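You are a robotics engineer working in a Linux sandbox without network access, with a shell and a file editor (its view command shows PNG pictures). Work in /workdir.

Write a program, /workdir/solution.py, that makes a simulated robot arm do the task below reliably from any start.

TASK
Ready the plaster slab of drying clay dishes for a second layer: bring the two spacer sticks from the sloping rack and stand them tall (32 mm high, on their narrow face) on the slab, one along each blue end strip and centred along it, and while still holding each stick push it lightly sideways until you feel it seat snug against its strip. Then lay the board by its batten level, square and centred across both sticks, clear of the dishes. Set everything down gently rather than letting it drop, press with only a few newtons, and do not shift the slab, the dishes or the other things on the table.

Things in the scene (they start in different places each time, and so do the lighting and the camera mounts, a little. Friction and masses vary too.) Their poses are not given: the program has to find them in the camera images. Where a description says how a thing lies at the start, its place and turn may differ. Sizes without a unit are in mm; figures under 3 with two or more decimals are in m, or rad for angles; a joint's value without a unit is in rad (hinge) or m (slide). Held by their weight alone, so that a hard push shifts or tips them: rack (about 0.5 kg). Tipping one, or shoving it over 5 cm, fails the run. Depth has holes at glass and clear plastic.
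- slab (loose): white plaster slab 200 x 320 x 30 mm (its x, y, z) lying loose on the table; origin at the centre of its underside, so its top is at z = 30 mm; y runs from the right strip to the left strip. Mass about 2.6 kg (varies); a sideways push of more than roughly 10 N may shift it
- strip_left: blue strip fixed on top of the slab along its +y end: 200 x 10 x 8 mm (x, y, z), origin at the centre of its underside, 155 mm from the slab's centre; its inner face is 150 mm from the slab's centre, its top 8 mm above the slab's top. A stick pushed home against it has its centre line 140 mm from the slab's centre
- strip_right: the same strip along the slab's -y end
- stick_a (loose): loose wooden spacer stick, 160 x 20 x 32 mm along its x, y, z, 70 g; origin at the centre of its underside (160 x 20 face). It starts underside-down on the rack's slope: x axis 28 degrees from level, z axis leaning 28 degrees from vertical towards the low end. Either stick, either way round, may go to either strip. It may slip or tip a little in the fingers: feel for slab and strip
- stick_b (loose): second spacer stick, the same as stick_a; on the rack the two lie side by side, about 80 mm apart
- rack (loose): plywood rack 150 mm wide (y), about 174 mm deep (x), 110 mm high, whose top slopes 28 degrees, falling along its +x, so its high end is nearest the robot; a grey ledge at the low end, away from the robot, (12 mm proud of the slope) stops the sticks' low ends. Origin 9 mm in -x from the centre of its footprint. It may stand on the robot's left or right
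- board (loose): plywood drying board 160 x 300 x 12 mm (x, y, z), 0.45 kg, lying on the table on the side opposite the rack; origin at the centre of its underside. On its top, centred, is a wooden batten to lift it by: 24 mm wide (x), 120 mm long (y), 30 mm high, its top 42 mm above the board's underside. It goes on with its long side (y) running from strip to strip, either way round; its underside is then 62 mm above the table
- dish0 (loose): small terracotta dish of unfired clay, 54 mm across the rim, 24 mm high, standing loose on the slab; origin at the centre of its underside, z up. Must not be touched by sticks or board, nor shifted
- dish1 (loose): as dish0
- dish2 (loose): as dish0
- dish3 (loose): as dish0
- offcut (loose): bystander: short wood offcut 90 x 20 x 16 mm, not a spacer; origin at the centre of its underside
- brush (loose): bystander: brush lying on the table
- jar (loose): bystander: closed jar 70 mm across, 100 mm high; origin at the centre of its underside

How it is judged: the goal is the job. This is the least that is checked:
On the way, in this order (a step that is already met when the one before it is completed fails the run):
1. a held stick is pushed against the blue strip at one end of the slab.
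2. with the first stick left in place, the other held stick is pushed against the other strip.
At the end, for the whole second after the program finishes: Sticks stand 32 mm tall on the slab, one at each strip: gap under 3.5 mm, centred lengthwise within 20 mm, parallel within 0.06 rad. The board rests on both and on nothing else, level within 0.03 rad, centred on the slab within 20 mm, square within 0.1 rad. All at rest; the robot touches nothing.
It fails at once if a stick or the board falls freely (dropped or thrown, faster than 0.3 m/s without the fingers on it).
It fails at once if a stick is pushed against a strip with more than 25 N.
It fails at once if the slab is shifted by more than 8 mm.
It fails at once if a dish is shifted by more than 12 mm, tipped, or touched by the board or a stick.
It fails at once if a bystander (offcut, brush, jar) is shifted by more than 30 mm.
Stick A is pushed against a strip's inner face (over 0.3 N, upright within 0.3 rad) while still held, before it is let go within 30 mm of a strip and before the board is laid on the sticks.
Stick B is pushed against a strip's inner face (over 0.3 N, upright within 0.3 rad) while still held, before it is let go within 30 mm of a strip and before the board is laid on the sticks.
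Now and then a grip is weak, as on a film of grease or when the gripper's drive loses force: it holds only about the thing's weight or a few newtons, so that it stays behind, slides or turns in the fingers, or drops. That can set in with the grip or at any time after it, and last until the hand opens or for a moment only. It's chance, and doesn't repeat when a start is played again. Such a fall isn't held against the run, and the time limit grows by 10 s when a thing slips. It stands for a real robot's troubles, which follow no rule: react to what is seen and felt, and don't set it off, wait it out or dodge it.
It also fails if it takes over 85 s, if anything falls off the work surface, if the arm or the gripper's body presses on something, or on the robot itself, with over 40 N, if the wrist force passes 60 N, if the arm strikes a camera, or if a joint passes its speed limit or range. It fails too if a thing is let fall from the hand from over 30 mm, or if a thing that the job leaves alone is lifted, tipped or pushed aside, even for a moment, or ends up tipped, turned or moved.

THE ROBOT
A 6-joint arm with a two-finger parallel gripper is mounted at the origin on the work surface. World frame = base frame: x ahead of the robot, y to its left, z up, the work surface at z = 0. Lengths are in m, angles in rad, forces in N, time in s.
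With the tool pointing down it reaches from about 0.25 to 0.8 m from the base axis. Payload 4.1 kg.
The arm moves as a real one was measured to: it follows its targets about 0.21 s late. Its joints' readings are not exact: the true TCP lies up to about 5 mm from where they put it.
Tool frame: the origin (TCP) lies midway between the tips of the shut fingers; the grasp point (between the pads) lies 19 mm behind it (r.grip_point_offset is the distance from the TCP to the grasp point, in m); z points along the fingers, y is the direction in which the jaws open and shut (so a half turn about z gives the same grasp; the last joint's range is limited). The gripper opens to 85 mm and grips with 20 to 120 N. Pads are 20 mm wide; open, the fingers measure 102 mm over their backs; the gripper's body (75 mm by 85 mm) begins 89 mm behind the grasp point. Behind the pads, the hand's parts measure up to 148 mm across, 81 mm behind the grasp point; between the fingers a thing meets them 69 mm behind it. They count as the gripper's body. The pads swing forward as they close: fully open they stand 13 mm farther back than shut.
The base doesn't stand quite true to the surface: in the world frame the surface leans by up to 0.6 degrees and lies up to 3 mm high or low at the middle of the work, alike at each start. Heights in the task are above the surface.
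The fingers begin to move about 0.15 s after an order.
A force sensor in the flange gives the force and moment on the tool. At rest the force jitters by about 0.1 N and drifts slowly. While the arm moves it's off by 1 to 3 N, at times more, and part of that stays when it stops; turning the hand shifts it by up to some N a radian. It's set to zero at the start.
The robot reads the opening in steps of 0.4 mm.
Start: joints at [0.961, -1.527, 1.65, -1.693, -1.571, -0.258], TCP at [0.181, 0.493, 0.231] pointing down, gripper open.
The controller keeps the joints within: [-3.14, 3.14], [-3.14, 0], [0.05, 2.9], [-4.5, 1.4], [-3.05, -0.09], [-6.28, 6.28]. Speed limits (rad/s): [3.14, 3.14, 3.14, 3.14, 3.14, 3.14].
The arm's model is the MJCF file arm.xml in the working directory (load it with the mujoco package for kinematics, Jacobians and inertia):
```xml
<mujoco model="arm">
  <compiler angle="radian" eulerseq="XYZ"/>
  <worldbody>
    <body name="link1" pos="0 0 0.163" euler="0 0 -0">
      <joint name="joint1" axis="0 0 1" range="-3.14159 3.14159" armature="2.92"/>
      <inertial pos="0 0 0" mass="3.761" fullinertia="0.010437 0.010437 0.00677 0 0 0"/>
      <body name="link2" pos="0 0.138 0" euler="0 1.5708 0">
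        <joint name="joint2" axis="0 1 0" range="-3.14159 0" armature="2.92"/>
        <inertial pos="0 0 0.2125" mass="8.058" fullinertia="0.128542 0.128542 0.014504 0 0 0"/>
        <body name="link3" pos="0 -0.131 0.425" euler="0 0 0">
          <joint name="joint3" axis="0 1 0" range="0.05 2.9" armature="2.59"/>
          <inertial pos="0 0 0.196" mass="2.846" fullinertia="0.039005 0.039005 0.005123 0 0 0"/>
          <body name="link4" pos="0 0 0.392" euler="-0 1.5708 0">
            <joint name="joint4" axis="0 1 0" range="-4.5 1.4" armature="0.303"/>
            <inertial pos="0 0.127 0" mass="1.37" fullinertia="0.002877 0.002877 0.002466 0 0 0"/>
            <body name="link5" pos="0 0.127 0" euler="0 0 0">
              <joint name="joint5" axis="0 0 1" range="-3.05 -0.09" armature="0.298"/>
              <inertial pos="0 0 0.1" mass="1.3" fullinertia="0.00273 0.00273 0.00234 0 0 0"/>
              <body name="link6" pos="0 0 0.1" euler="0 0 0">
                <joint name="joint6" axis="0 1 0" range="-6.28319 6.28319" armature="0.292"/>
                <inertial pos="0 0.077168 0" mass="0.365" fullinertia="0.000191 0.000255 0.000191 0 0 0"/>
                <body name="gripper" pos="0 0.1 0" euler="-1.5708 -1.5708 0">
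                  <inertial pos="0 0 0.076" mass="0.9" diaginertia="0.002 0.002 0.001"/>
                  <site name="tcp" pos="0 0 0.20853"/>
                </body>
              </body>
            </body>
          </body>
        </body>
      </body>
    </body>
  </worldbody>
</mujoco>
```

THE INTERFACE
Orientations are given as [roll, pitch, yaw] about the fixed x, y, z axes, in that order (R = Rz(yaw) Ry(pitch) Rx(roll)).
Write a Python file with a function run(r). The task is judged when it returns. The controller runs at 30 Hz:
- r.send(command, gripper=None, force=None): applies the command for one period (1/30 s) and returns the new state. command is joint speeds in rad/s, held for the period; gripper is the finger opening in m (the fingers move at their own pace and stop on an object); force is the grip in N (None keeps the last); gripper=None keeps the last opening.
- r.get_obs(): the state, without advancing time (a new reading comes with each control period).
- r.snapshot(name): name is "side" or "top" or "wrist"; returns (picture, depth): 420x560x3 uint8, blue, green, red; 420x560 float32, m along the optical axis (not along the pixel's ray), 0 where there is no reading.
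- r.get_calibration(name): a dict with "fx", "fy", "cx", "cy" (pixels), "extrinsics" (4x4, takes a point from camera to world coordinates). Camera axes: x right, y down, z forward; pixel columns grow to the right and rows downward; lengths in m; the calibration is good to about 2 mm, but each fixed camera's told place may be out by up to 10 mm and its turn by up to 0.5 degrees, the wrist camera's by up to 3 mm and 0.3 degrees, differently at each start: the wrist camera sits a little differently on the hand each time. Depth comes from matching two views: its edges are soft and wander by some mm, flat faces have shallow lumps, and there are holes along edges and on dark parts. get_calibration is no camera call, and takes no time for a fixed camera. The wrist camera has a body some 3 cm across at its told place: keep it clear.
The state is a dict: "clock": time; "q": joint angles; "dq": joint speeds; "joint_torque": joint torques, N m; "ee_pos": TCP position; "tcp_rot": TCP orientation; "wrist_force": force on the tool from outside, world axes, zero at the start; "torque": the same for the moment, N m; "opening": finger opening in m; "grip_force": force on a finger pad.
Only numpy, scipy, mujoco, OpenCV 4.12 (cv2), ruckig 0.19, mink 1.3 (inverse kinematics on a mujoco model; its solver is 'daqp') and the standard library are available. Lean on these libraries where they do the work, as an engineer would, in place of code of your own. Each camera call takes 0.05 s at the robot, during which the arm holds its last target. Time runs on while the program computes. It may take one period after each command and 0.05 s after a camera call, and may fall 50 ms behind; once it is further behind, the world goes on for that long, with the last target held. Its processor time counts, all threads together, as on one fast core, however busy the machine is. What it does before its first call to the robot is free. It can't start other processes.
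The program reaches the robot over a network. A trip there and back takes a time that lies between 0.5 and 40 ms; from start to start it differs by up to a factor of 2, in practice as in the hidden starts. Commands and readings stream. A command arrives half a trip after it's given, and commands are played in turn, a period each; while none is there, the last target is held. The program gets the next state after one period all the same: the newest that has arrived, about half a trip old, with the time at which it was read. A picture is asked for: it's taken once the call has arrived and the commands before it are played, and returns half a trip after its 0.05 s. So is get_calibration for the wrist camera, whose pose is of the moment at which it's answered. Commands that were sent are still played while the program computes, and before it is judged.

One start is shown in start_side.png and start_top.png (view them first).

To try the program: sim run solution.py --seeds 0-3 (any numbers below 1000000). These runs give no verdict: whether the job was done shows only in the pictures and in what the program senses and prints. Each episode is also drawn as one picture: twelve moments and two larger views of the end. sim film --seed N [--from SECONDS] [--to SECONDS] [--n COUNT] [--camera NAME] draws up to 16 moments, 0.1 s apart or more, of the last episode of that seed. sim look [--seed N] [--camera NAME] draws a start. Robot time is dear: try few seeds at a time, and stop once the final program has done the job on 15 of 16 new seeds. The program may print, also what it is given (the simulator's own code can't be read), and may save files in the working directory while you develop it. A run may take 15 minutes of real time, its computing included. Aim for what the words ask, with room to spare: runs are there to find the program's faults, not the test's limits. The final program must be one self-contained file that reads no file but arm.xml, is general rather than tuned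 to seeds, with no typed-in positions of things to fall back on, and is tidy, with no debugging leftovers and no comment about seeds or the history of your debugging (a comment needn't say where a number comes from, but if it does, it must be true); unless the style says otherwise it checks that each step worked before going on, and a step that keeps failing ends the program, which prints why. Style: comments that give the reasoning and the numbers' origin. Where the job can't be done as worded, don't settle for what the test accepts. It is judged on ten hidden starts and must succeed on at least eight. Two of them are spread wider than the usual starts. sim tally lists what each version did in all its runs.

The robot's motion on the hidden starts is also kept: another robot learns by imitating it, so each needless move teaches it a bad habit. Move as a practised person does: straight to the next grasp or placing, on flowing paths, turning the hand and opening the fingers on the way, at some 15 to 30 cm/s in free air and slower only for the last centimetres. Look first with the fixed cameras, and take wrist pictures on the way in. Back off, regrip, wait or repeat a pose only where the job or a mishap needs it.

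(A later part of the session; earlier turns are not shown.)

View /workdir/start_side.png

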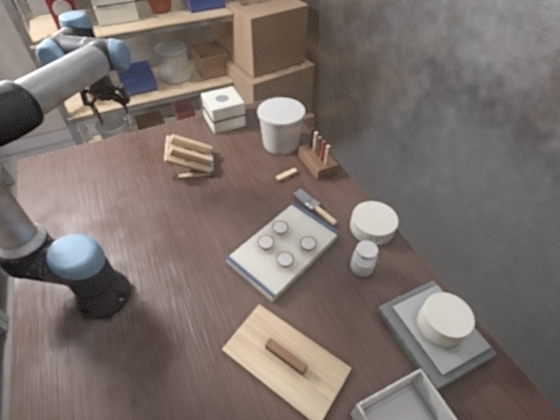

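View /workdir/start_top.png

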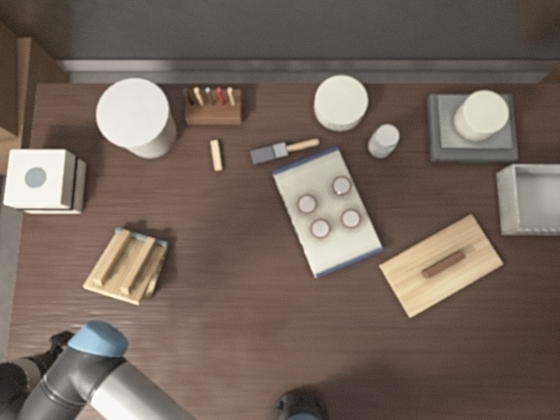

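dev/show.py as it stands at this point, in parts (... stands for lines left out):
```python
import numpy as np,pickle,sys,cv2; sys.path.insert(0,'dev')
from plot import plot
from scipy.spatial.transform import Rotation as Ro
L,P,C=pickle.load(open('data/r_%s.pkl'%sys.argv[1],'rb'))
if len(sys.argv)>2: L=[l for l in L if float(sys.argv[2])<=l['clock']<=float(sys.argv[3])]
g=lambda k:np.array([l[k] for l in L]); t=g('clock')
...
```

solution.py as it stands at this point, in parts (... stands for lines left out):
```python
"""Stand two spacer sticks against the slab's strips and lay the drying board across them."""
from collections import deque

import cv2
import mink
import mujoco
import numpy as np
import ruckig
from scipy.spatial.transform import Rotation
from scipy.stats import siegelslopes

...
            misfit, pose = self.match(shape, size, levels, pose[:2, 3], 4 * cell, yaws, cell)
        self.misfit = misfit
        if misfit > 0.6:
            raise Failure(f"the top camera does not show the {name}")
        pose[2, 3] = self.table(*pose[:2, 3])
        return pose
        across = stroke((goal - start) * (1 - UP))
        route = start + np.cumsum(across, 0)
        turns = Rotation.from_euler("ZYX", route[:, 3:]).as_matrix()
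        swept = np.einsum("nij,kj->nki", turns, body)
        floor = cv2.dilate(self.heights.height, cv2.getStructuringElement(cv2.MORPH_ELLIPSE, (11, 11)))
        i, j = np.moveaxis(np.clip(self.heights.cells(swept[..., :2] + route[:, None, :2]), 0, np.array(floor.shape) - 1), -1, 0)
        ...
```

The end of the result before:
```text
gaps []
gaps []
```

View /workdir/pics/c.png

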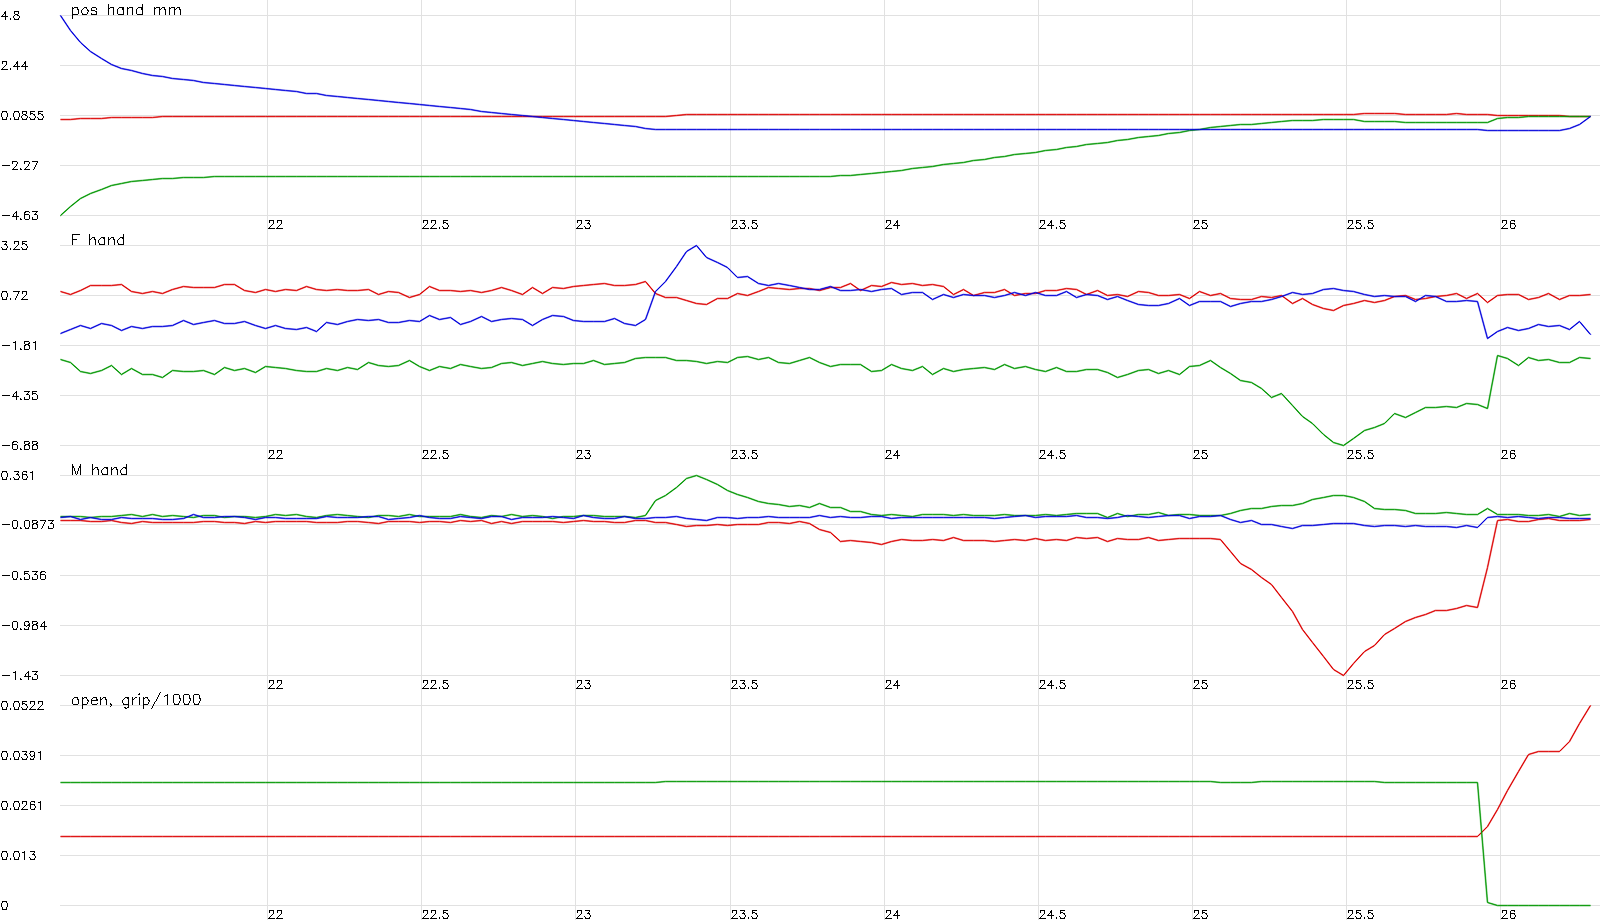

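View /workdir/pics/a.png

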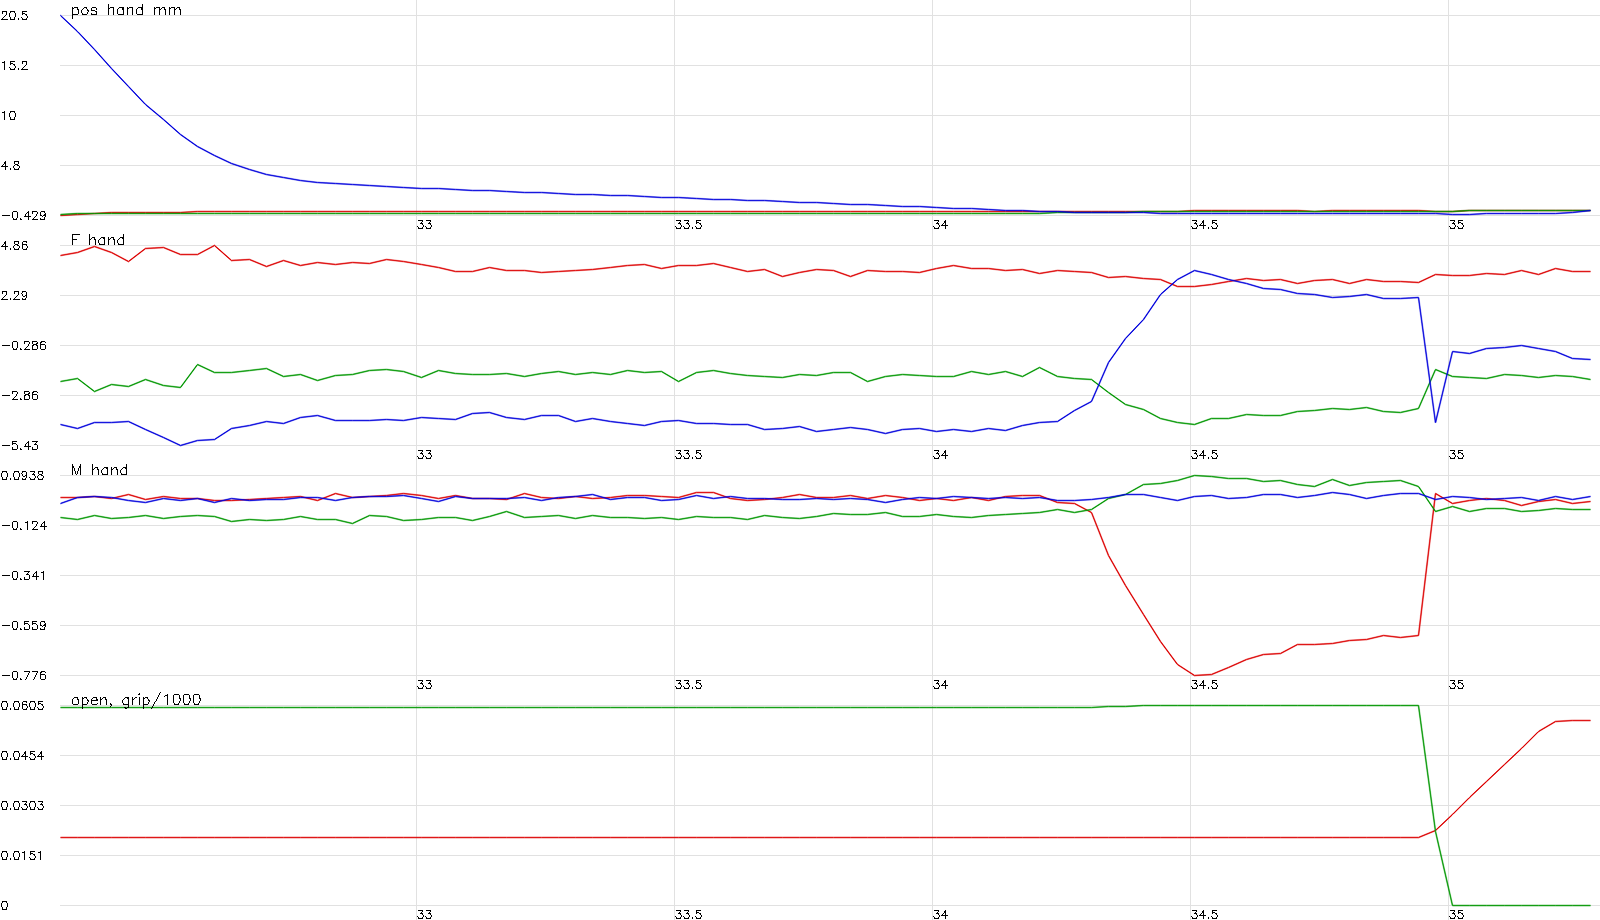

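```bash
cd /workdir; cp solution.py dev/v1.py; cat > solution.py <<'E'
"""Stand two spacer sticks against the slab's strips and lay the drying board across them.

One top picture gives every pose to a centimetre or two. Wrist pictures taken on the way in
bring that down to about a millimetre, and the last millimetres are felt.

Poses are 4x4 matrices with z up. The "hand" frame is the tool frame turned over, so that its
z points back along the fingers; the wrist camera sits on its +x side. A "bar" (stick or batten)
has x along its length and its origin under its middle. Units are m, rad, N and s.
"""
from collections import deque
from itertools import product

import cv2
import mink
import mujoco
import numpy as np
import ruckig
from numpy.linalg import inv, norm
from scipy.spatial.transform import Rotation
from scipy.stats import siegelslopes

cv2.setNumThreads(1)  # all threads' processor time is charged, so more of them gain nothing

# Sizes from the task, as (x, y, z). The board's x is taken along its batten.
STICK = (0.160, 0.020, 0.032)
FLAT_STICK = (0.160, 0.032, 0.020)  # a stick that has fallen on its wide face
BATTEN = (0.120, 0.024, 0.042)  # its height counted from the board's underside
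BOARD = (0.300, 0.160, 0.012)
SLAB = (0.200, 0.320, 0.030)
STRIP = (0.200, 0.010, 0.008)
RACK = (0.174, 0.150, 0.110)
SLOPE = np.radians(28)
STRIP_Y, SEAT_Y = 0.155, 0.140  # slab centre to a strip's and a seated stick's centre line

DT = 1 / 30
LAG = 7  # periods by which the arm trails its target (0.21 s and half a network trip)
LEVER = 0.32  # moment per newton of sideways push on a held stick, measured

# Fingertip height above a bar's underside. On a stick the tips must clear the 8 mm strip even
# with the camera's 3 mm error; on the batten they must clear the 12 mm board.
TIPS = {STICK: 0.015, FLAT_STICK: 0.005, BATTEN: 0.020}
PAD_HALF = 0.010  # a pad's corner dips by this times the sine of the hand's lean
JAW_ROOM = 0.026  # opening beyond a bar's width: 13 mm a side, and still clear of the dishes
# Far more than the weights (0.7 and 4.4 N) need. The pads swing forward as they squeeze, so
# a harder grip would only press the thing into its support.
GRIP = {STICK: 30, FLAT_STICK: 30, BATTEN: 45}
HEADROOM = 0.025  # over the height map, which is blurred and whose zero is out by up to 8 mm
TRIES = 4  # per stick or board

UP = np.array([0, 0, 1.0, 0, 0, 0])
TOOL_FLIP = np.diag([1.0, -1.0, -1.0, 1.0])


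class Failure(Exception):
    """The job cannot go on."""


class Mishap(Exception):
    """A step did not work; the thing has to be found and taken again."""


# ---------------------------------------------------------------------------------- geometry

def frame(x=0.0, y=0.0, z=0.0, yaw=0.0, pitch=0.0, roll=0.0):
    pose = np.eye(4)
    pose[:3, :3] = Rotation.from_euler("ZYX", [yaw, pitch, roll]).as_matrix()
    pose[:3, 3] = x, y, z
    return pose


def coords(pose, near_yaw=0.0):
    """The arguments of frame() for a pose, with the yaw taken within pi of near_yaw."""
    yaw, pitch, roll = Rotation.from_matrix(pose[:3, :3]).as_euler("ZYX")
    return np.r_[pose[:3, 3], near_yaw + (yaw - near_yaw + np.pi) % (2 * np.pi) - np.pi, pitch, roll]


def apply(pose, points):
    return points @ pose[:3, :3].T + pose[:3, 3]


def both_ways(pose):
    return pose, pose @ frame(yaw=np.pi)


def outline(size, pose, spacing=0.03):
    """A grid of points over a rectangle in the xy plane of pose."""
    xs, ys = (np.linspace(-side / 2, side / 2, int(side / spacing) + 2) for side in size[:2])
    return apply(pose, np.array(list(product(xs, ys, [0.0]))))


def robust_fit(inputs, values, tolerances):
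    """Linear fit (slopes, then offset) that drops outliers at ever tighter tolerances."""
    design = np.column_stack([inputs, np.ones(len(values))]).astype(float)
    fit = np.r_[np.zeros(design.shape[1] - 1), np.median(values)]
    for tolerance in tolerances:
        near = np.abs(design @ fit - values) < tolerance
        if near.sum() > 2 * len(fit):
            fit = np.linalg.lstsq(design[near], values[near], rcond=None)[0]
    return fit


# What could strike something, in the hand frame: linkage, gripper body and camera from the
# task's figures and the camera's told place, then the same with the open fingers' tips.
KNUCKLES = np.vstack([outline((0.040, 0.148), frame(z=0.080)), outline((0.075, 0.085), frame(z=0.108)),
                      outline((0.030, 0.030), frame(0.082, z=0.173))])
HAND = np.vstack([KNUCKLES, outline((0.020, 0.075), frame())])


# ------------------------------------------------------------------------------------ vision

class View:
    """One colour and depth picture, with the camera's pose (and the hand's, at the wrist)."""

    def __init__(self, picture, lens, camera, hand=None):
        self.image, self.depth = picture
        self.camera, self.hand = camera, hand
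        self.focal, self.centre = np.array([lens["fx"], lens["fy"]]), np.array([lens["cx"], lens["cy"]])
        rows, cols = self.depth.shape
        right = ((np.arange(cols) - lens["cx"]) / lens["fx"]).astype(np.float32)
        down = ((np.arange(rows) - lens["cy"]) / lens["fy"]).astype(np.float32)
        self.cloud = cv2.merge([right * self.depth, down[:, None] * self.depth, self.depth])

    def in_frame(self, pose):
        return cv2.transform(self.cloud, (inv(pose) @ self.camera)[:3])

    def points(self, pose, low, high):
        """The depth points inside a box, in the frame of pose."""
        local = self.in_frame(pose)
        return local[(cv2.inRange(local, tuple(low), tuple(high)) > 0) & (self.depth > 0)]

    def pixels(self, points):
        local = apply(inv(self.camera), points)
        return local[..., :2] / local[..., 2:] * self.focal + self.centre

    def sees_past(self, point):
        """Whether the point is in the picture and shown to be empty air."""
        col, row = np.rint(self.pixels(point)).astype(int)
        if not (2 <= row < self.depth.shape[0] - 2 and 2 <= col < self.depth.shape[1] - 2):
            return False
        around = self.depth[row - 2:row + 3, col - 2:col + 3]
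        return np.median(around) > apply(inv(self.camera), point)[2] + 0.005


class HeightMap:
    """Heights above the table, from the top camera. Used to find things and to clear them."""

    CELL = 0.004  # a little over one pixel of the top camera
    LOW, HIGH = np.array([0.0, -0.85]), np.array([1.0, 0.85])  # all that the arm can reach

    def __init__(self, view):
        # The arm starts above 0.2 m and is left out. Fitting the table itself takes out the
        # camera's error in height and tilt.
        points = view.points(np.eye(4), (*self.LOW, -0.04), (*self.HIGH, 0.20))
        plane = robust_fit(points[::7, :2], points[::7, 2], (0.012, 0.007, 0.005))
        height = points[:, 2] - points[:, :2] @ plane[:2] - plane[2]
        self.shape = tuple(np.rint((self.HIGH - self.LOW) / self.CELL).astype(int) + 1)
        index = np.ravel_multi_index(self.cells(points), self.shape)
        total, count = (cv2.GaussianBlur(np.bincount(index, weights, np.prod(self.shape))
                                         .reshape(self.shape).astype(np.float32), (5, 5), 0.7)
                        for weights in (height, None))
        self.height = total / np.maximum(count, 1e-3)

    def cells(self, points):
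        index = np.rint((points[..., :2] - self.LOW) / self.CELL).astype(int)
        return tuple(np.moveaxis(np.clip(index, 0, np.array(self.shape) - 1), -1, 0))

    def under(self, points):
        """The greatest height within 20 mm (the top camera's worst error) of each point."""
        disc = cv2.getStructuringElement(cv2.MORPH_ELLIPSE, (11, 11))
        return cv2.dilate(self.height, disc)[self.cells(points)]

    def mark(self, pose, size):
        """Enter a thing that has come to a new place."""
        top = outline(size, pose @ frame(z=size[2]), 0.008)
        np.maximum.at(self.height, self.cells(top), top[:, 2])

    def clear_spot(self, near):
        """The nearest place in easy reach with 0.11 m of bare table all round it."""
        room = cv2.distanceTransform((self.height < 0.008).astype(np.uint8), cv2.DIST_L2, 3) * self.CELL
        spots = np.argwhere(room > 0.11) * self.CELL + self.LOW
        spots = spots[(np.abs(norm(spots, axis=1) - 0.46) < 0.10) & (spots[:, 0] > 0.2)]
        if not len(spots):
            raise Failure("there is no clear place on the table to turn a stick over")
        return spots[np.argmin(norm(spots - near[:2], axis=1))]

    def patch(self, pose, half, cell):
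        """The map resampled on a grid along the axes of pose."""
        xs, ys = (np.arange(-round(h / cell), round(h / cell) + 1) * cell for h in half)
        corner = (pose[:2, :2] @ (xs[0], ys[0]) + pose[:2, 3] - self.LOW) / self.CELL
        warp = np.c_[pose[1::-1, 1::-1] * cell / self.CELL, corner[::-1]]  # OpenCV puts columns first
        return xs, ys, cv2.warpAffine(self.height, warp, (len(ys), len(xs)),
                                      flags=cv2.INTER_LINEAR | cv2.WARP_INVERSE_MAP)

    def find(self, name, shape, size, levels):
        """Pose of the best match to a shape, searched coarse to fine over the whole table.

        Contours at a few levels are compared rather than heights, so that a tall neighbour
        costs no more than a low one. Half a turn of yaws is enough: slab and board are
        symmetric, and the rack's slope falls away from the robot.
        """
        def contours(height):
            return cv2.merge([np.clip((height - level) / 0.006 + 0.5, 0, 1).astype(np.float32)
                              for level in levels])

        half = np.array(size[:2]) / 2 + 0.016  # with a rim of bare table
        best = frame(*(self.LOW + self.HIGH) / 2)
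        for reach, cell, spread, count in ((0.65, 0.012, 85, 18), (0.016, 0.004, 8, 7), (0.008, 0.002, 2, 7)):
            xs, ys, _ = self.patch(best, half, cell)
            model = contours(shape(xs[:, None], ys))
            matches = []
            for turn in np.radians(np.linspace(-spread, spread, count)):
                pose = best @ frame(yaw=turn)
                us, vs, height = self.patch(pose, half + reach, cell)
                misfit, _, (j, i), _ = cv2.minMaxLoc(cv2.matchTemplate(contours(height), model, cv2.TM_SQDIFF))
                matches.append((misfit / model.sum(), pose @ frame(us[i] - xs[0], vs[j] - ys[0])))
            misfit, best = min(matches, key=lambda match: match[0])
        if misfit > 0.6:  # true matches measure under 0.3; bare table gives 1
            raise Failure(f"the top camera does not show the {name}")
        return best


def block(x, y, size):
    return size[2] * ((np.abs(x) < size[0] / 2) & (np.abs(y) < size[1] / 2))


def slab_shape(x, y):
    return block(x, y, SLAB)


def board_shape(x, y):
    return np.maximum(block(x, y, BOARD), block(x, y, BATTEN))


def rack_shape(x, y):
    return block(x, y, RACK) * (1 - (x + RACK[0] / 2) * np.tan(SLOPE) / RACK[2])


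def sticks_on_rack(heights, rack):
    """Rough poses of the two sticks: the ridge on each half of the slope."""
    xs, ys, height = heights.patch(rack, (0.050, 0.066), 0.002)
    ridge = cv2.blur((height - rack_shape(xs[:, None], 0 * ys)).mean(0)[None], (9, 1))[0]
    # A stick resting on the ledge has its middle 92 mm down the slope (from wrist depth).
    middle = rack @ frame(-RACK[0] / 2, 0, RACK[2], pitch=SLOPE) @ frame(0.092)
    return [middle @ frame(y=ys[half][np.argmax(ridge[half])]) for half in (ys < -0.015, ys > 0.015)]


def see_bar(view, guess, size, spread=0.035):
    """Pose of a bar within `spread` sideways of a guess, from its top face; None if not there."""
    length, width, top = size
    points = view.points(guess, (-length / 2 - 0.04, -spread, top - 0.05), (length / 2 + 0.04, spread, top + 0.04))
    in_hand = apply(inv(view.hand) @ guess, points)
    x, y, z = points[(np.abs(in_hand[:, 0]) > 0.024) | (in_hand[:, 2] < -0.005)].T  # not the fingers

    # The crest of each 10 mm slice gives a first line, whatever the bar's pitch.
    crest = []
    for middle in np.arange(0.025 - length / 2, length / 2 - 0.02, 0.010):
        part = np.abs(x - middle) < 0.005
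        if part.sum() > 60:
            level = np.percentile(z[part], 90)
            crest.append((middle, np.median(y[part & (z > level - 0.004)]), level))
    if len(crest) < 3:
        return None
    along, across, up = np.transpose(crest)
    side, level = siegelslopes(across, along), siegelslopes(up, along)
    for _ in range(2):
        off = np.abs(y - np.polyval(side, x))
        face = (off < width / 2 + 0.005) & (np.abs(z - np.polyval(level, x)) < 0.003)
        core = face & (off < width / 2 - 0.004)  # depth edges are soft over about 4 mm
        if core.sum() < 150:
            return None
        side, level = np.polyfit(x[face], y[face], 1), np.polyfit(x[core], z[core], 1)
    if abs(np.sqrt(12) * np.std(y[face] - np.polyval(side, x[face])) - width) > 0.006:
        return None  # some other face: a uniform band is sqrt(12) standard deviations wide

    line = frame(0, side[1], level[1], np.arctan(side[0]), -np.arctan(level[0]))
    ends = np.percentile(x[core], (0.5, 99.5)) / line[0, 0]
    # Only an end with empty air beyond it is a real one; soft edges shorten each by 2 mm.
    middles = [end + sign * (0.002 - length / 2) for end, sign in zip(ends, (-1, 1))
               if view.sees_past(apply(guess @ line, np.array([end + sign * 0.010, 0, 0])))]
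    if not middles or np.ptp(middles) > 0.015:
        return None
    return guess @ line @ frame(np.mean(middles), z=-top)


def see_held(view, held, size):
    """Pose of the held bar in the hand frame. The pads leave it no yaw or roll."""
    bar = see_bar(view, view.hand @ held, size, size[1] / 2 + 0.007)
    if bar is None:
        return None
    x, y, z, _, pitch, _ = coords(inv(view.hand) @ bar)
    return frame(x, y, z, pitch=pitch)


def see_surface(view, pose, low, high):
    """The pose moved onto the flat surface seen within the xy range low..high of it."""
    points = view.points(pose, (*low, -0.014), (*high, 0.014))[::5]
    if len(points) < 150:
        return None
    slope_x, slope_y, height = robust_fit(points[:, :2], points[:, 2], (0.004, 0.002, 0.0015))
    return pose @ frame(z=height, pitch=-slope_x, roll=slope_y)


def see_strip(view, guess):
    """Pose of the blue strip near a guess lying on the slab's top, and the length clearly seen.

    Colour edges are much sharper than depth edges. The picture is resampled at half the strip's
    height, where its silhouette is centred on it from any viewpoint.
    """
    xs, ys = np.arange(-0.140, 0.140, 0.001), np.arange(-0.040, 0.040, 0.0005)
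    grid = np.dstack([*np.meshgrid(xs, ys, indexing="ij"), np.full((len(xs), len(ys)), STRIP[2] / 2)])
    where = view.pixels(apply(guess, grid)).astype(np.float32)
    nearer = (view.in_frame(guess)[..., 2] > 2 * STRIP[2]) & (view.depth > 0)  # hand, stick, dishes
    blind = cv2.remap(cv2.dilate(nearer.astype(np.uint8), np.ones((5, 5), np.uint8)), where, None,
                      cv2.INTER_NEAREST, borderValue=1) > 0
    image = cv2.remap(view.image, where, None, cv2.INTER_LINEAR).astype(np.float32)
    blueness = np.where(blind, 0, image[..., 0] - image[..., 2])
    blue = blueness > max(18, 0.5 * np.percentile(blueness, 99.5))  # edges lie at half contrast
    count, labels, stats, _ = cv2.connectedComponentsWithStats(blue.astype(np.uint8))
    if count < 2:
        return guess, 0.0
    blue = labels == 1 + np.argmax(stats[1:, cv2.CC_STAT_AREA])
    width = blue.sum(1) * 0.0005
    cut = (cv2.dilate(blue.astype(np.uint8), np.ones((1, 3), np.uint8)) > 0) & blind
    whole = ~cut.any(1) & (np.abs(width - STRIP[1] - 0.003) < 0.005)  # a side face adds to the width
    seen = whole.sum() * 0.001
    if seen < 0.008:
        return guess, 0.0
    middles = (blue[whole] @ ys) / blue[whole].sum(1)
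    if seen > 0.040:
        slope, offset = robust_fit(xs[whole], middles, (0.004, 0.001, 0.0005))
    else:  # too short a piece to give a direction
        slope, offset = 0.0, np.median(middles)
    centres = []
    for end, sign in zip(np.flatnonzero(width > 0.004)[[0, -1]], (-1, 1)):
        axis = np.abs(ys - slope * xs[end] - offset) < STRIP[1] / 4
        if abs(xs[end] - sign * STRIP[0] / 2) < 0.030 and not blind[end - 4:end + 5, axis].any():
            centres.append(xs[end] - sign * STRIP[0] / 2)
    centre = np.mean(centres) if centres else 0.0
    return guess @ frame(centre, slope * centre + offset, yaw=np.arctan(slope)), seen


def find_bars(view, sizes):
    """(pose, size) of every bar in a wrist picture, however it lies: flat patches of its size."""
    valid = (view.depth > 0).astype(np.float32)
    cloud = cv2.GaussianBlur(view.in_frame(np.eye(4)) * valid[..., None], (0, 0), 1.5)
    cloud /= np.maximum(cv2.GaussianBlur(valid, (0, 0), 1.5), 1e-3)[..., None]
    normal = np.cross(cv2.Sobel(cloud, -1, 0, 1), cv2.Sobel(cloud, -1, 1, 0))
    upward = normal[..., 2] > np.cos(0.7) * norm(normal, axis=2)  # takes in the rack's slope
    upward = cv2.morphologyEx(upward.astype(np.uint8), cv2.MORPH_OPEN, np.ones((5, 5), np.uint8))
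    count, labels, stats, _ = cv2.connectedComponentsWithStats(upward, connectivity=4)
    bars = []
    for label in range(1, count):
        if not 400 < stats[label, cv2.CC_STAT_AREA] < 20000:
            continue
        points = cloud[labels == label]
        mean = points.mean(0)
        along, _, up = np.linalg.svd(points - mean, full_matrices=False)[2].astype(float)
        up *= np.sign(up[2])
        face = frame(*mean)
        face[:3, :3] = np.column_stack([along, np.cross(up, along), up])
        if not 0.06 < np.ptp((points - mean) @ along) < STICK[0] + 0.02:
            continue
        for size in sizes:
            bar = see_bar(view, face @ frame(z=-size[2]), size, size[1] / 2 + 0.010)
            if bar is not None and np.ptp((points - mean) @ along) > 0.7 * size[0]:
                bars.append((bar, size))
                break
    return bars


# ------------------------------------------------------------------------------------ motion

def stroke(change, speed=0.30, accel=0.7):
    """Per-period steps of a jerk-limited move. A radian counts as 0.2 m, so 1.5 rad/s at most."""
    length = max(norm(change[:3]), 0.2 * norm(change[3:]), 1e-5)
    request, path = ruckig.InputParameter(1), ruckig.Trajectory(1)
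    request.target_position, request.max_velocity = [length], [speed]
    request.max_acceleration, request.max_jerk = [accel], [5 * accel]
    ruckig.Ruckig(1).calculate(request, path)
    times = np.linspace(0, path.duration, int(np.ceil(path.duration / DT)) + 1)
    return np.outer(np.diff([path.at_time(t)[0][0] for t in times]) / length, change)


class Arm:
    """Streams a plan of small steps in coords(). Strokes that overlap in time simply add up,
    which rounds the corners and lets a correction join a move that is under way."""

    def __init__(self, r, model):
        self.r = r
        self.state = r.get_obs()
        self.joints = mink.Configuration(model, self.state["q"])  # the controller's target
        self.scratch = mink.Configuration(model, self.state["q"])
        self.task = mink.FrameTask("tcp", "site", position_cost=1.0, orientation_cost=0.3)
        self.limits = [mink.ConfigurationLimit(model)]
        self.target = coords(self.hand())
        self.plan = np.zeros((0, 6))
        self.order = {}
        self.holding = None  # width of the thing in the fingers
        self.loads = deque(maxlen=12)  # recent forces and moments
        self.lens = r.get_calibration("wrist")
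        self.mount = inv(self.hand()) @ self.lens["extrinsics"]

    def hand(self, q=None):
        self.scratch.update(self.state["q"] if q is None else q)
        return self.scratch.get_transform_frame_to_world("tcp", "site").as_matrix() @ TOOL_FLIP

    def goal(self):
        return self.target + self.plan.sum(0)

    def solve(self, joints, hand):
        self.task.set_target(mink.SE3.from_matrix(hand @ TOOL_FLIP))
        for _ in range(2):
            joints.integrate_inplace(mink.solve_ik(joints, [self.task], 1.0, "daqp", 1e-6, limits=self.limits), 1.0)
        return joints.q

    def reaches(self, hand):
        """Whether the arm gets there with its elbow neither nearly straight nor folded up."""
        self.scratch.update(self.joints.q)
        for pose in np.linspace(self.target, coords(hand, self.target[3]), 6)[1:]:
            q = self.solve(self.scratch, frame(*pose))
        return 0.7 < q[2] < 2.5 and norm((self.hand(q) - hand)[:3, 3]) < 0.005

    def add(self, steps, start=0):
        missing = max(0, start + len(steps) - len(self.plan))
        self.plan = np.vstack([self.plan, np.zeros((missing, 6))])
        self.plan[start:start + len(steps)] += steps

    def aim(self, hand, periods):
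        """Bend the plan to end at another pose, with a minimum-jerk stroke that starts now."""
        change = coords(hand, self.goal()[3]) - self.goal()
        periods = max(periods, len(stroke(change)))
        t = np.linspace(0, 1, periods + 1)
        self.add(np.outer(np.diff(t ** 3 * (10 - 15 * t + 6 * t * t)), change))

    def brake(self):
        self.plan = np.outer(np.linspace(1, 0, 8), self.plan[:1].sum(0))

    def fingers(self, opening, force=None):
        self.order = {"gripper": opening, "force": force}
        self.holding = None

    def step(self, shift=(0, 0, 0)):
        self.target = self.target + self.plan[:1].sum(0) + np.r_[shift, 0, 0, 0]
        self.plan = self.plan[1:]
        before = self.joints.q
        speeds = (self.solve(self.joints, frame(*self.target)) - before) / DT
        speeds *= 2.6 / max(np.abs(speeds).max(), 2.6)  # the joints' limit is 3.14 rad/s
        self.joints.update(before + speeds * DT)
        self.state = self.r.send(speeds, **self.order)
        self.loads.append(np.r_[self.state["wrist_force"], self.state["torque"]])
        if self.holding and self.state["opening"] < self.holding / 2:
            raise Mishap("it slipped out of the fingers")

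    def follow(self, left=0):
        while len(self.plan) > left:
            self.step()

    def wait(self, periods):
        for _ in range(periods):
            self.step()

    def look(self):
        """A wrist picture, also in motion: it is taken 0.05 s before the state that follows it."""
        before = self.r.get_obs()
        picture = self.r.snapshot("wrist")
        self.state = after = self.r.get_obs()
        share = 1 - 0.05 / max(after["clock"] - before["clock"], 0.05)
        hand = self.hand(before["q"] + share * (after["q"] - before["q"]))
        return View(picture, self.lens, hand @ self.mount, hand)

    def feel(self, direction, speed, reach, touching):
        """Finish the plan and creep on until touching(periods crept) or for `reach`."""
        self.follow()
        for crept in range(int(reach / speed / DT)):
            self.step(direction * speed * DT)
            if touching(crept):
                # The target runs ahead of the arm; taking back most of that lead stops the
                # force from growing any further and leaves a light pressure.
                self.step(direction * 0.8 * ((self.hand()[:3, 3] - self.target[:3]) @ direction))
                return True
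        return False

    def touch_down(self, speed, reach, force):
        """Lower until the support pushes back with `force`.

        Contact is as stiff as 20 N/mm and the arm runs on for 0.1 s, so each mm/s adds about
        2 N. The sensor wanders by newtons after a move, so force counts as a rise over the last
        third of a second; a looser test against the starting value catches an early touch.
        """
        start = np.median([load[2] for load in self.loads])

        def touching(crept):
            lift = np.array(self.loads)[:, 2]
            return lift[-1] - start > force + 3 or (crept > LAG and lift[-1] - np.median(lift[:6]) > force)

        return self.feel(-UP[:3], speed, reach, touching)

    def push(self, direction, speed, reach, force):
        """Slide sideways until stopped with `force`, read from the moment, which drifts far less."""
        axis = np.cross(-self.hand()[:3, 2], direction)
        start = self.loads[-1][3:]
        return self.feel(direction, speed, reach, lambda _: (start - self.loads[-1][3:]) @ axis > force * LEVER)


# ----------------------------------------------------------------------------------- the job

def grips(bar, size, leans, offsets=(0.0,)):
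    """(penalty, hand pose) for ways to take a bar, leaning the hand along it or off its middle."""
    return [(3 * abs(lean) + 30 * abs(offset),
             way @ frame(offset, 0, TIPS[size] + PAD_HALF * abs(np.sin(lean)), pitch=lean))
            for way in both_ways(bar) for lean in leans for offset in offsets]


class Job:
    def __init__(self, r, model):
        self.arm = Arm(r, model)
        lens = r.get_calibration("top")
        self.heights = heights = HeightMap(View(r.snapshot("top"), lens, lens["extrinsics"]))
        # The contour levels lie between each thing's own heights.
        self.slab = heights.find("slab", slab_shape, SLAB, (0.016, 0.070))
        self.board = heights.find("board", board_shape, BOARD, (0.006, 0.025))
        self.rack = heights.find("rack", rack_shape, RACK, (0.015, 0.050, 0.085))
        self.sticks = sticks_on_rack(heights, self.rack)
        self.seats = []  # poses of the seated sticks
        self.last_seen = None  # where the thing being handled last lay free

    def travel(self, hand, drop, load=np.zeros((0, 3))):
        """Plan one arc to a pose: up, across and down, overlapped as far as the height map allows.

        The last `drop` is straight down. Returns the number of periods left in the plan when
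        the move across ends.
        """
        arm = self.arm
        start = arm.goal()
        goal = coords(hand, start[3])
        across = stroke((goal - start) * (1 - UP))
        done = np.cumsum(norm(across, axis=1)) / max(norm(across, axis=1).sum(), 1e-9)
        route = start + np.cumsum(across, 0)
        inner = route[np.argmin(norm(route[:, :2], axis=1)), :2]
        if norm(inner) < 0.30:  # bow out round the base; the arm works from 0.25 m outward
            route[:, :2] += np.outer(4 * done * (1 - done), inner * (0.30 / norm(inner) - 1))

        swept = np.einsum("nij,kj->nki", Rotation.from_euler("ZYX", route[:, 3:]).as_matrix(), np.vstack([HAND, load]))
        needed = (self.heights.under(swept + route[:, None, :3]) + HEADROOM - swept[..., 2]).max(1)
        needed = np.maximum(needed, np.where(done > 0.5, goal[2] + drop, 0))
        moved = swept[..., :2] + route[:, None, :2]
        for end in (0, -1):  # within 2 mm of either end the hand is where it is meant to be
            needed[norm(moved - moved[end], axis=2).max(1) < 0.002] = -1
        cruise = max(needed.max() + 0.012, goal[2] + drop)  # the extra height rounds the corners
        route[:, 2] -= max(start[2] - cruise, 0) * done  # from higher up, slant down on the way

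        lift = stroke(UP * max(cruise - start[2], 0), 0.25)
        sink = stroke(UP * (goal[2] - cruise), 0.20, 0.5)
        ticks = np.arange(len(route))
        risen = np.searchsorted(np.cumsum(lift[:, 2]), needed - start[2]) - ticks
        to_sink = np.searchsorted(np.cumsum(-sink[::-1, 2]), needed - goal[2]) + ticks
        now = len(arm.plan)
        begin = now + max(risen[needed > start[2]], default=0).clip(0) if (needed > start[2]).any() else now
        end = max(begin + max(to_sink.max() + 1, len(route)), now + len(lift) // 2 + len(sink))
        arm.add(lift, now)
        arm.add(np.diff(np.vstack([start, route]), axis=0), begin)
        arm.add(sink, end - len(sink))
        return len(arm.plan) - begin - len(route)

    def choose(self, options):
        """Index of the (penalty, hand pose) with least turning that is in reach and clear."""
        now = self.arm.goal()

        def effort(index):
            penalty, hand = options[index]
            # Half the base's swing is counted, to be sparing with both the hand and its joint.
            swing = np.arctan2(hand[1, 3], hand[0, 3]) - np.arctan2(now[1], now[0])
            return penalty + abs(coords(hand, now[3])[3] - now[3] - swing / 2)

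        for index in sorted(range(len(options)), key=effort):
            hand = options[index][1]
            body = apply(hand, KNUCKLES)
            if (body[:, 2] > self.heights.under(body)).all() and self.arm.reaches(frame(z=0.07) @ hand):
                return index
        raise Failure("no pose of the hand is both in reach and clear of the other things")

    def pick(self, bar, size, options, look=True):
        """Take a bar by the best of some grips. Returns its pose in the hand frame."""
        arm = self.arm
        hand = options[self.choose(options)][1]
        bar = max(both_ways(bar), key=lambda way: way[:3, 1] @ hand[:3, 1])
        held = inv(hand) @ bar
        arm.fingers(size[1] + JAW_ROOM)
        arm.follow(self.travel(hand, 0.060) + 4)
        self.last_seen = bar
        if look:
            bar = see_bar(arm.look(), bar, size)
            if bar is None:
                raise Mishap("it is not where it was expected")
            print("pick", np.round(coords(inv(self.last_seen) @ bar), 4), np.round(coords(held), 3))  # DEBUG
            self.last_seen = bar
            arm.aim(bar @ inv(held), 13)  # done before the fingertips are down to its top
        arm.follow()
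        for _ in range(TRIES):
            arm.fingers(0.0, GRIP[size])
            for _ in range(20):  # closing takes 12 periods
                arm.step()
                if arm.state["grip_force"] > 0.7 * GRIP[size] and arm.state["opening"] < size[1] + 0.004:
                    arm.holding = size[1]
                    arm.step()
                    return held
            if abs(arm.state["opening"] - size[1]) > 0.006:
                break
            print("The grip is weak; taking hold again.")
            arm.fingers(size[1] + JAW_ROOM)
            arm.wait(12)
        raise Mishap("the fingers did not close firmly on it")

    def held_now(self, view, held, size):
        """The bar's pose in the hand as the picture shows it, since it may have slid or turned."""
        seen = see_held(view, held, size)
        print("held", None if seen is None else np.round(coords(seen), 4))  # DEBUG
        return held if seen is None else seen

    def release(self, held, size):
        """Let go, and return the pose in which the bar is then seen to lie."""
        arm = self.arm
        self.last_seen = arm.hand() @ held
        arm.fingers(size[1] + JAW_ROOM)
        arm.wait(7)  # the fingers start after 0.15 s
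        self.heights.mark(self.last_seen, size)
        return see_bar(arm.look(), self.last_seen, size, size[1] / 2 + 0.007)

    def pick_stick(self, stick, size):
        if size == FLAT_STICK:
            return self.turn_over(stick)
        # Square to the stick if the arm reaches that far; otherwise more upright.
        tilt = abs(coords(stick)[4])
        return self.pick(stick, STICK, grips(stick, STICK, np.linspace(-tilt, tilt, 9)))

    def turn_over(self, stick):
        """Take a stick that lies flat so that it can stand tall.

        Rolling it would trap a finger under it. Instead it is stood on its end, with the hand
        swinging from 45 degrees one side to 45 the other, and taken again by its other faces.
        """
        arm, lean = self.arm, -np.pi / 4
        held = self.pick(stick, FLAT_STICK, grips(stick, FLAT_STICK, [lean], (0.0, -0.03, 0.03)))
        spot = self.heights.clear_spot(stick[:2, 3])

        def on_end(base, size):
            return base @ frame(z=size[0] / 2, pitch=np.pi / 2) @ frame(z=-size[2] / 2)

        bases = [frame(*spot, yaw=yaw) for yaw in np.arange(12) * np.pi / 6]
        base = bases[self.choose([(0, on_end(base, FLAT_STICK) @ inv(held)) for base in bases])]
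        self.travel(frame(z=0.020) @ on_end(base, FLAT_STICK) @ inv(held), 0.02, outline(FLAT_STICK, held))
        arm.follow()
        view = arm.look()
        held = self.held_now(view, held, FLAT_STICK)
        base = see_surface(view, base, (-0.09, -0.09), (0.09, 0.09))
        if base is None:
            raise Failure("the table is not seen under the stick")
        arm.aim(frame(z=0.004) @ on_end(base, FLAT_STICK) @ inv(held), 15)
        arm.touch_down(0.002, 0.010, 1.2)
        base[:3, 3] = apply(arm.hand() @ held, np.array([STICK[0] / 2, 0, FLAT_STICK[2] / 2]))
        arm.fingers(FLAT_STICK[1] + JAW_ROOM)
        arm.wait(9)
        self.heights.mark(base, (STICK[2], STICK[2], STICK[0]))
        poses = [on_end(base @ frame(yaw=turn), STICK) for turn in (-np.pi / 2, np.pi / 2)]
        options = [grips(pose, STICK, [lean])[0] for pose in poses]
        index = self.choose(options)
        return self.pick(poses[index], STICK, [options[index]], look=False)

    def set_stick(self, stick, size, end):
        """Bring a stick to the strip at one end (+1 or -1) of the slab and seat it."""
        arm = self.arm
        held = self.pick_stick(stick, size)
        offset = frame(0, end * STRIP_Y, SLAB[2])
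        strip = self.slab @ offset
        ways = both_ways(np.eye(4))

        def seat(gap=0.0, height=0.0):
            return strip @ frame(0, -end * (STRIP_Y - SEAT_Y + gap), height)

        way = ways[self.choose([(0, seat() @ way @ inv(held)) for way in ways])]

        def measure():
            nonlocal held, strip
            view = arm.look()
            held = self.held_now(view, held, STICK)
            inside = sorted((-end * 0.012, -end * 0.140))
            level = see_surface(view, strip, (-0.085, inside[0]), (0.085, inside[1]))
            if level is None:
                return 0.0
            old = strip  # DEBUG
            strip, seen = see_strip(view, level)
            print("strip", np.round(coords(inv(old) @ strip), 4), round(seen, 3))  # DEBUG
            self.slab = strip @ inv(offset)
            return seen

        # Come down 10 mm inside the seat and above the strip's top: from there the camera sees
        # stick, strip and slab in one picture, so its own mounting error drops out.
        arm.follow(self.travel(seat(0.010, 0.018) @ way @ inv(held), 0.035, outline(STICK, held)) + 8)
        measure()
        arm.aim(seat(0.010, 0.014) @ way @ inv(held), 14)
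        arm.follow(3)
        for retry in range(TRIES):
            if measure() > 0.040:
                break
            arm.aim(seat(0.012 + 0.004 * retry, 0.018) @ way @ inv(held), 10)
            arm.follow()
            arm.wait(LAG)
        else:
            raise Failure("the wrist camera does not show the blue strip")

        arm.aim(seat(0.003, 0.0015) @ way @ inv(held), 15)
        down = arm.touch_down(0.0015, 0.0045, 1.2)
        print("down", down, np.round(coords(inv(seat() @ way) @ arm.hand() @ held), 4), arm.state["clock"])  # DEBUG
        if not down:  # a weak grip lets the stick ride up in the fingers unfelt
            held = self.held_now(arm.look(), held, STICK)
            if (inv(seat()) @ arm.hand() @ held)[2, 3] > 0.002:
                raise Failure("the stick does not come down on the slab")
        arm.wait(3)
        # Sideways the fingers give about 5 N/mm, so this peaks near 4 N; the slab holds 10 N.
        snug = arm.push(end * strip[:3, 1], 0.003, 0.007, 2.2)
        print("side", snug, np.round(coords(inv(seat() @ way) @ arm.hand() @ held), 4), arm.state["clock"])  # DEBUG
        stick = self.release(held, STICK)
        if stick is None or not snug:
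            raise Mishap("the stick did not seat against the strip")
        error = coords(inv(seat() @ way) @ stick)
        print("stick", np.round(error, 4))  # DEBUG
        if (np.abs(error[:5]) > (0.012, 0.0025, 0.003, 0.04, 0.03)).any():
            raise Mishap("the stick does not stand snug in its place")
        self.seats.append(seat())

    def lay_board(self, board):
        """Lay the board across the two seated sticks."""
        arm = self.arm
        held = self.pick(board, BATTEN, grips(board, BATTEN, [0.0]))
        # The board hides the slab, so it goes where the sticks were seen and felt to be.
        first, second = (seat[:3, 3] for seat in self.seats)
        span = second - first
        rests = both_ways(frame(*(first + second) / 2, np.arctan2(span[1], span[0]), -np.arcsin(span[2] / norm(span)))
                          @ frame(z=STICK[2]))
        rest = rests[self.choose([(0, rest @ inv(held)) for rest in rests])]
        arm.follow(self.travel(frame(z=0.0025) @ rest @ inv(held), 0.025, outline(BOARD, held)) + 2)
        held = self.held_now(arm.look(), held, BATTEN)
        arm.aim(frame(z=0.0025) @ rest @ inv(held), 12)
        down = arm.touch_down(0.002, 0.007, 3.0)  # most of its 4.4 N; the run-on takes the rest
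        print("down", down, np.round(coords(inv(rest) @ arm.hand() @ held), 4), arm.state["clock"])  # DEBUG
        board = self.release(held, BATTEN)
        if board is None:
            raise Mishap("the board is not seen on the sticks")
        error = coords(inv(rest) @ board)
        print("board", np.round(error, 4))  # DEBUG
        if (np.abs(error[:5]) > (0.010, 0.012, 0.004, 0.06, 0.025)).any():
            raise Mishap("the board does not lie level and centred on the sticks")

    def search(self, sizes):
        """Find the thing again after a mishap. Returns its pose and how it lies (its size)."""
        arm = self.arm
        here = coords(arm.hand(), arm.target[3])
        arm.brake()
        arm.fingers(sizes[0][1] + JAW_ROOM)
        arm.follow()
        arm.wait(LAG)
        if norm(here[:2] - self.last_seen[:2, 3]) < 0.04:  # most likely it just stayed behind
            bar = see_bar(arm.look(), self.last_seen, sizes[0])
            if bar is not None:
                return bar, sizes[0]
        others = [stick[:3, 3] for stick in self.sticks + self.seats]
        for shift in (-0.06, 0.08, -0.20):  # the first puts the spot mid-picture, clear of the fingers
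            self.travel(frame(*here[:2], 0.20, here[3]) @ frame(shift), 0.0)
            arm.follow()
            arm.wait(LAG)
            for bar, size in find_bars(arm.look(), sizes):
                if all(norm(bar[:3, 3] - other) > 0.03 for other in others):
                    self.heights.mark(bar, size)
                    return bar, size
        raise Failure("what slipped from the hand cannot be found")

    def persist(self, name, action, bar, sizes):
        size = sizes[0]
        for tries_left in reversed(range(TRIES)):
            try:
                return action(bar, size)
            except Mishap as mishap:
                print(f"{name}, at {self.arm.state['clock']:.1f} s: {mishap}.")
                if tries_left:
                    bar, size = self.search(sizes)
                    print("found", np.round(coords(bar), 3), size)  # DEBUG
        raise Failure(f"{name.lower()} went wrong {TRIES} times")

    def run(self):
        # The strip nearer the rack first: the second trip then ends on the board's side.
        self.sticks.sort(key=lambda stick: norm((stick - self.slab)[:3, 3]))
        ends = sorted((1, -1), key=lambda end: norm((self.slab @ frame(y=end * STRIP_Y) - self.rack)[:3, 3]))
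        for name, end in zip(("The first stick", "The second stick"), ends):
            self.persist(name, lambda bar, size: self.set_stick(bar, size, end), self.sticks.pop(0), (STICK, FLAT_STICK))
        self.persist("The board", lambda bar, _: self.lay_board(bar), self.board, (BATTEN,))
        self.arm.add(stroke(UP * 0.07, 0.20))
        self.arm.follow()
        self.arm.wait(LAG)


def run(r):
    model = mujoco.MjModel.from_xml_path("arm.xml")
    try:
        Job(r, model).run()
    except Failure as reason:
        print(f"Stopped: {reason}.")
    else:
        print("Both sticks are seated and the board lies on them.")
E
cat > dev/t2.py <<'E'
import sys,pickle,time; sys.path.insert(0,'.')
from solution import *
np.set_printoptions(precision=4,suppress=True,linewidth=170)
def load(name):
    L,P,C=pickle.load(open('data/r_%s.pkl'%name,'rb'))
    class R:
        def get_obs(s): return P[0][1]
        def get_calibration(s,n): return C[n]
        def snapshot(s,n): return P[0][2]
    job=Job(R(),mujoco.MjModel.from_xml_path('arm.xml')); arm=job.arm; V=[]
    for n,a,p,b in P[1:]:
        sh=1-.05/max(b['clock']-a['clock'],.05); h=arm.hand(a['q']+sh*(b['q']-a['q'])); V.append(View(p,arm.lens,h@arm.mount,h)); V[-1].t=a['clock']
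    return job,V,L
if __name__=='__main__':
    job,V,L=load('29797')
    for v in V:
        t=time.process_time(); B=find_bars(v,(STICK,FLAT_STICK,BATTEN)); print(v.t,[(coords(b).round(3),s) for b,s in B],round(time.process_time()-t,3))
    for i,e in ((1,-1),(2,-1),(4,1),(5,1)):
        t=time.process_time(); v=V[i]; s=job.slab@frame(0,e*STRIP_Y,SLAB[2]); ins=sorted((-e*.012,-e*.14))
        l=see_surface(v,s,(-.085,ins[0]),(.085,ins[1])); p,seen=see_strip(v,l); print(coords(inv(s)@p),seen,coords(see_held(v,frame(z=-.015),STICK)),time.process_time()-t)
    for i,b,s in((0,job.sticks[1],STICK),(0,job.sticks[0],STICK),(3,job.sticks[0],STICK),(6,job.board,BATTEN)): print(coords(inv(b)@see_bar(V[i],b,s)))
    print(coords(see_held(V[7],frame(z=-.02),BATTEN)))
E
python dev/t2.py
```

```text
4.3083 [(array([ 0.565, -0.298,  0.065, -3.114, -0.481, -0.027]), (0.16, 0.02, 0.032)), (array([ 0.567, -0.375,  0.065, -3.111, -0.482, -0.058]), (0.16, 0.02, 0.032))] 0.116
7.25 [(array([ 0.566, -0.378,  0.066, -3.101, -0.481, -0.004]), (0.16, 0.02, 0.032)), (array([ 0.497, -0.235,  0.143,  3.046, -0.194, -0.003]), (0.16, 0.02, 0.032))] 0.039
8.1583 [(array([ 0.451, -0.188,  0.052,  2.97 , -0.   , -0.002]), (0.16, 0.02, 0.032))] 0.072
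15.8 [] 0.069
19.775 [(array([ 0.508,  0.001,  0.136,  2.998, -0.072,  0.001]), (0.16, 0.02, 0.032)), (array([ 0.45 , -0.196,  0.033,  2.969,  0.005, -0.042]), (0.16, 0.02, 0.032))] 0.045
20.6833 [(array([ 0.495,  0.067,  0.055,  2.97 ,  0.007, -0.009]), (0.16, 0.02, 0.032))] 0.07
27.825 [(array([ 0.56 ,  0.298,  0.006,  2.032, -0.004, -0.027]), (0.12, 0.024, 0.042))] 0.063
31.6333 [(array([ 0.483, -0.006,  0.102,  1.458, -0.002, -0.013]), (0.16, 0.02, 0.032))] 0.024
[ 0.      0.      0.0029  0.     -0.0071  0.0065] 0.0 [ 0.0003 -0.0014 -0.0155  0.      0.002   0.    ] 0.011887922000000106
[-0.001   0.0052  0.0034  0.     -0.0064  0.0057] 0.028 [ 0.0003 -0.0015 -0.0155  0.      0.0014  0.    ] 0.012266963999999714
[ 0.     -0.0009  0.0047 -0.0052 -0.0083  0.0068] 0.196 [ 0.0008 -0.0013 -0.0156  0.      0.0006  0.    ] 0.011621174000000067
[ 0.001  -0.0008  0.0048 -0.0029 -0.007   0.009 ] 0.1 [ 0.0003 -0.0015 -0.0156  0.      0.0005  0.    ] 0.012750964999999947
[-0.0013  0.008  -0.003   0.0193 -0.0077  0.    ]
[ 0.0003  0.0098 -0.0023  0.0218 -0.0069  0.    ]
[-0.0003  0.0076 -0.0022  0.0199 -0.0073  0.    ]
[ 0.0017 -0.0005  0.0056  0.0354  0.0041 -0.    ]
[-0.0002 -0.0014 -0.0213  0.     -0.0022  0.    ]
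```

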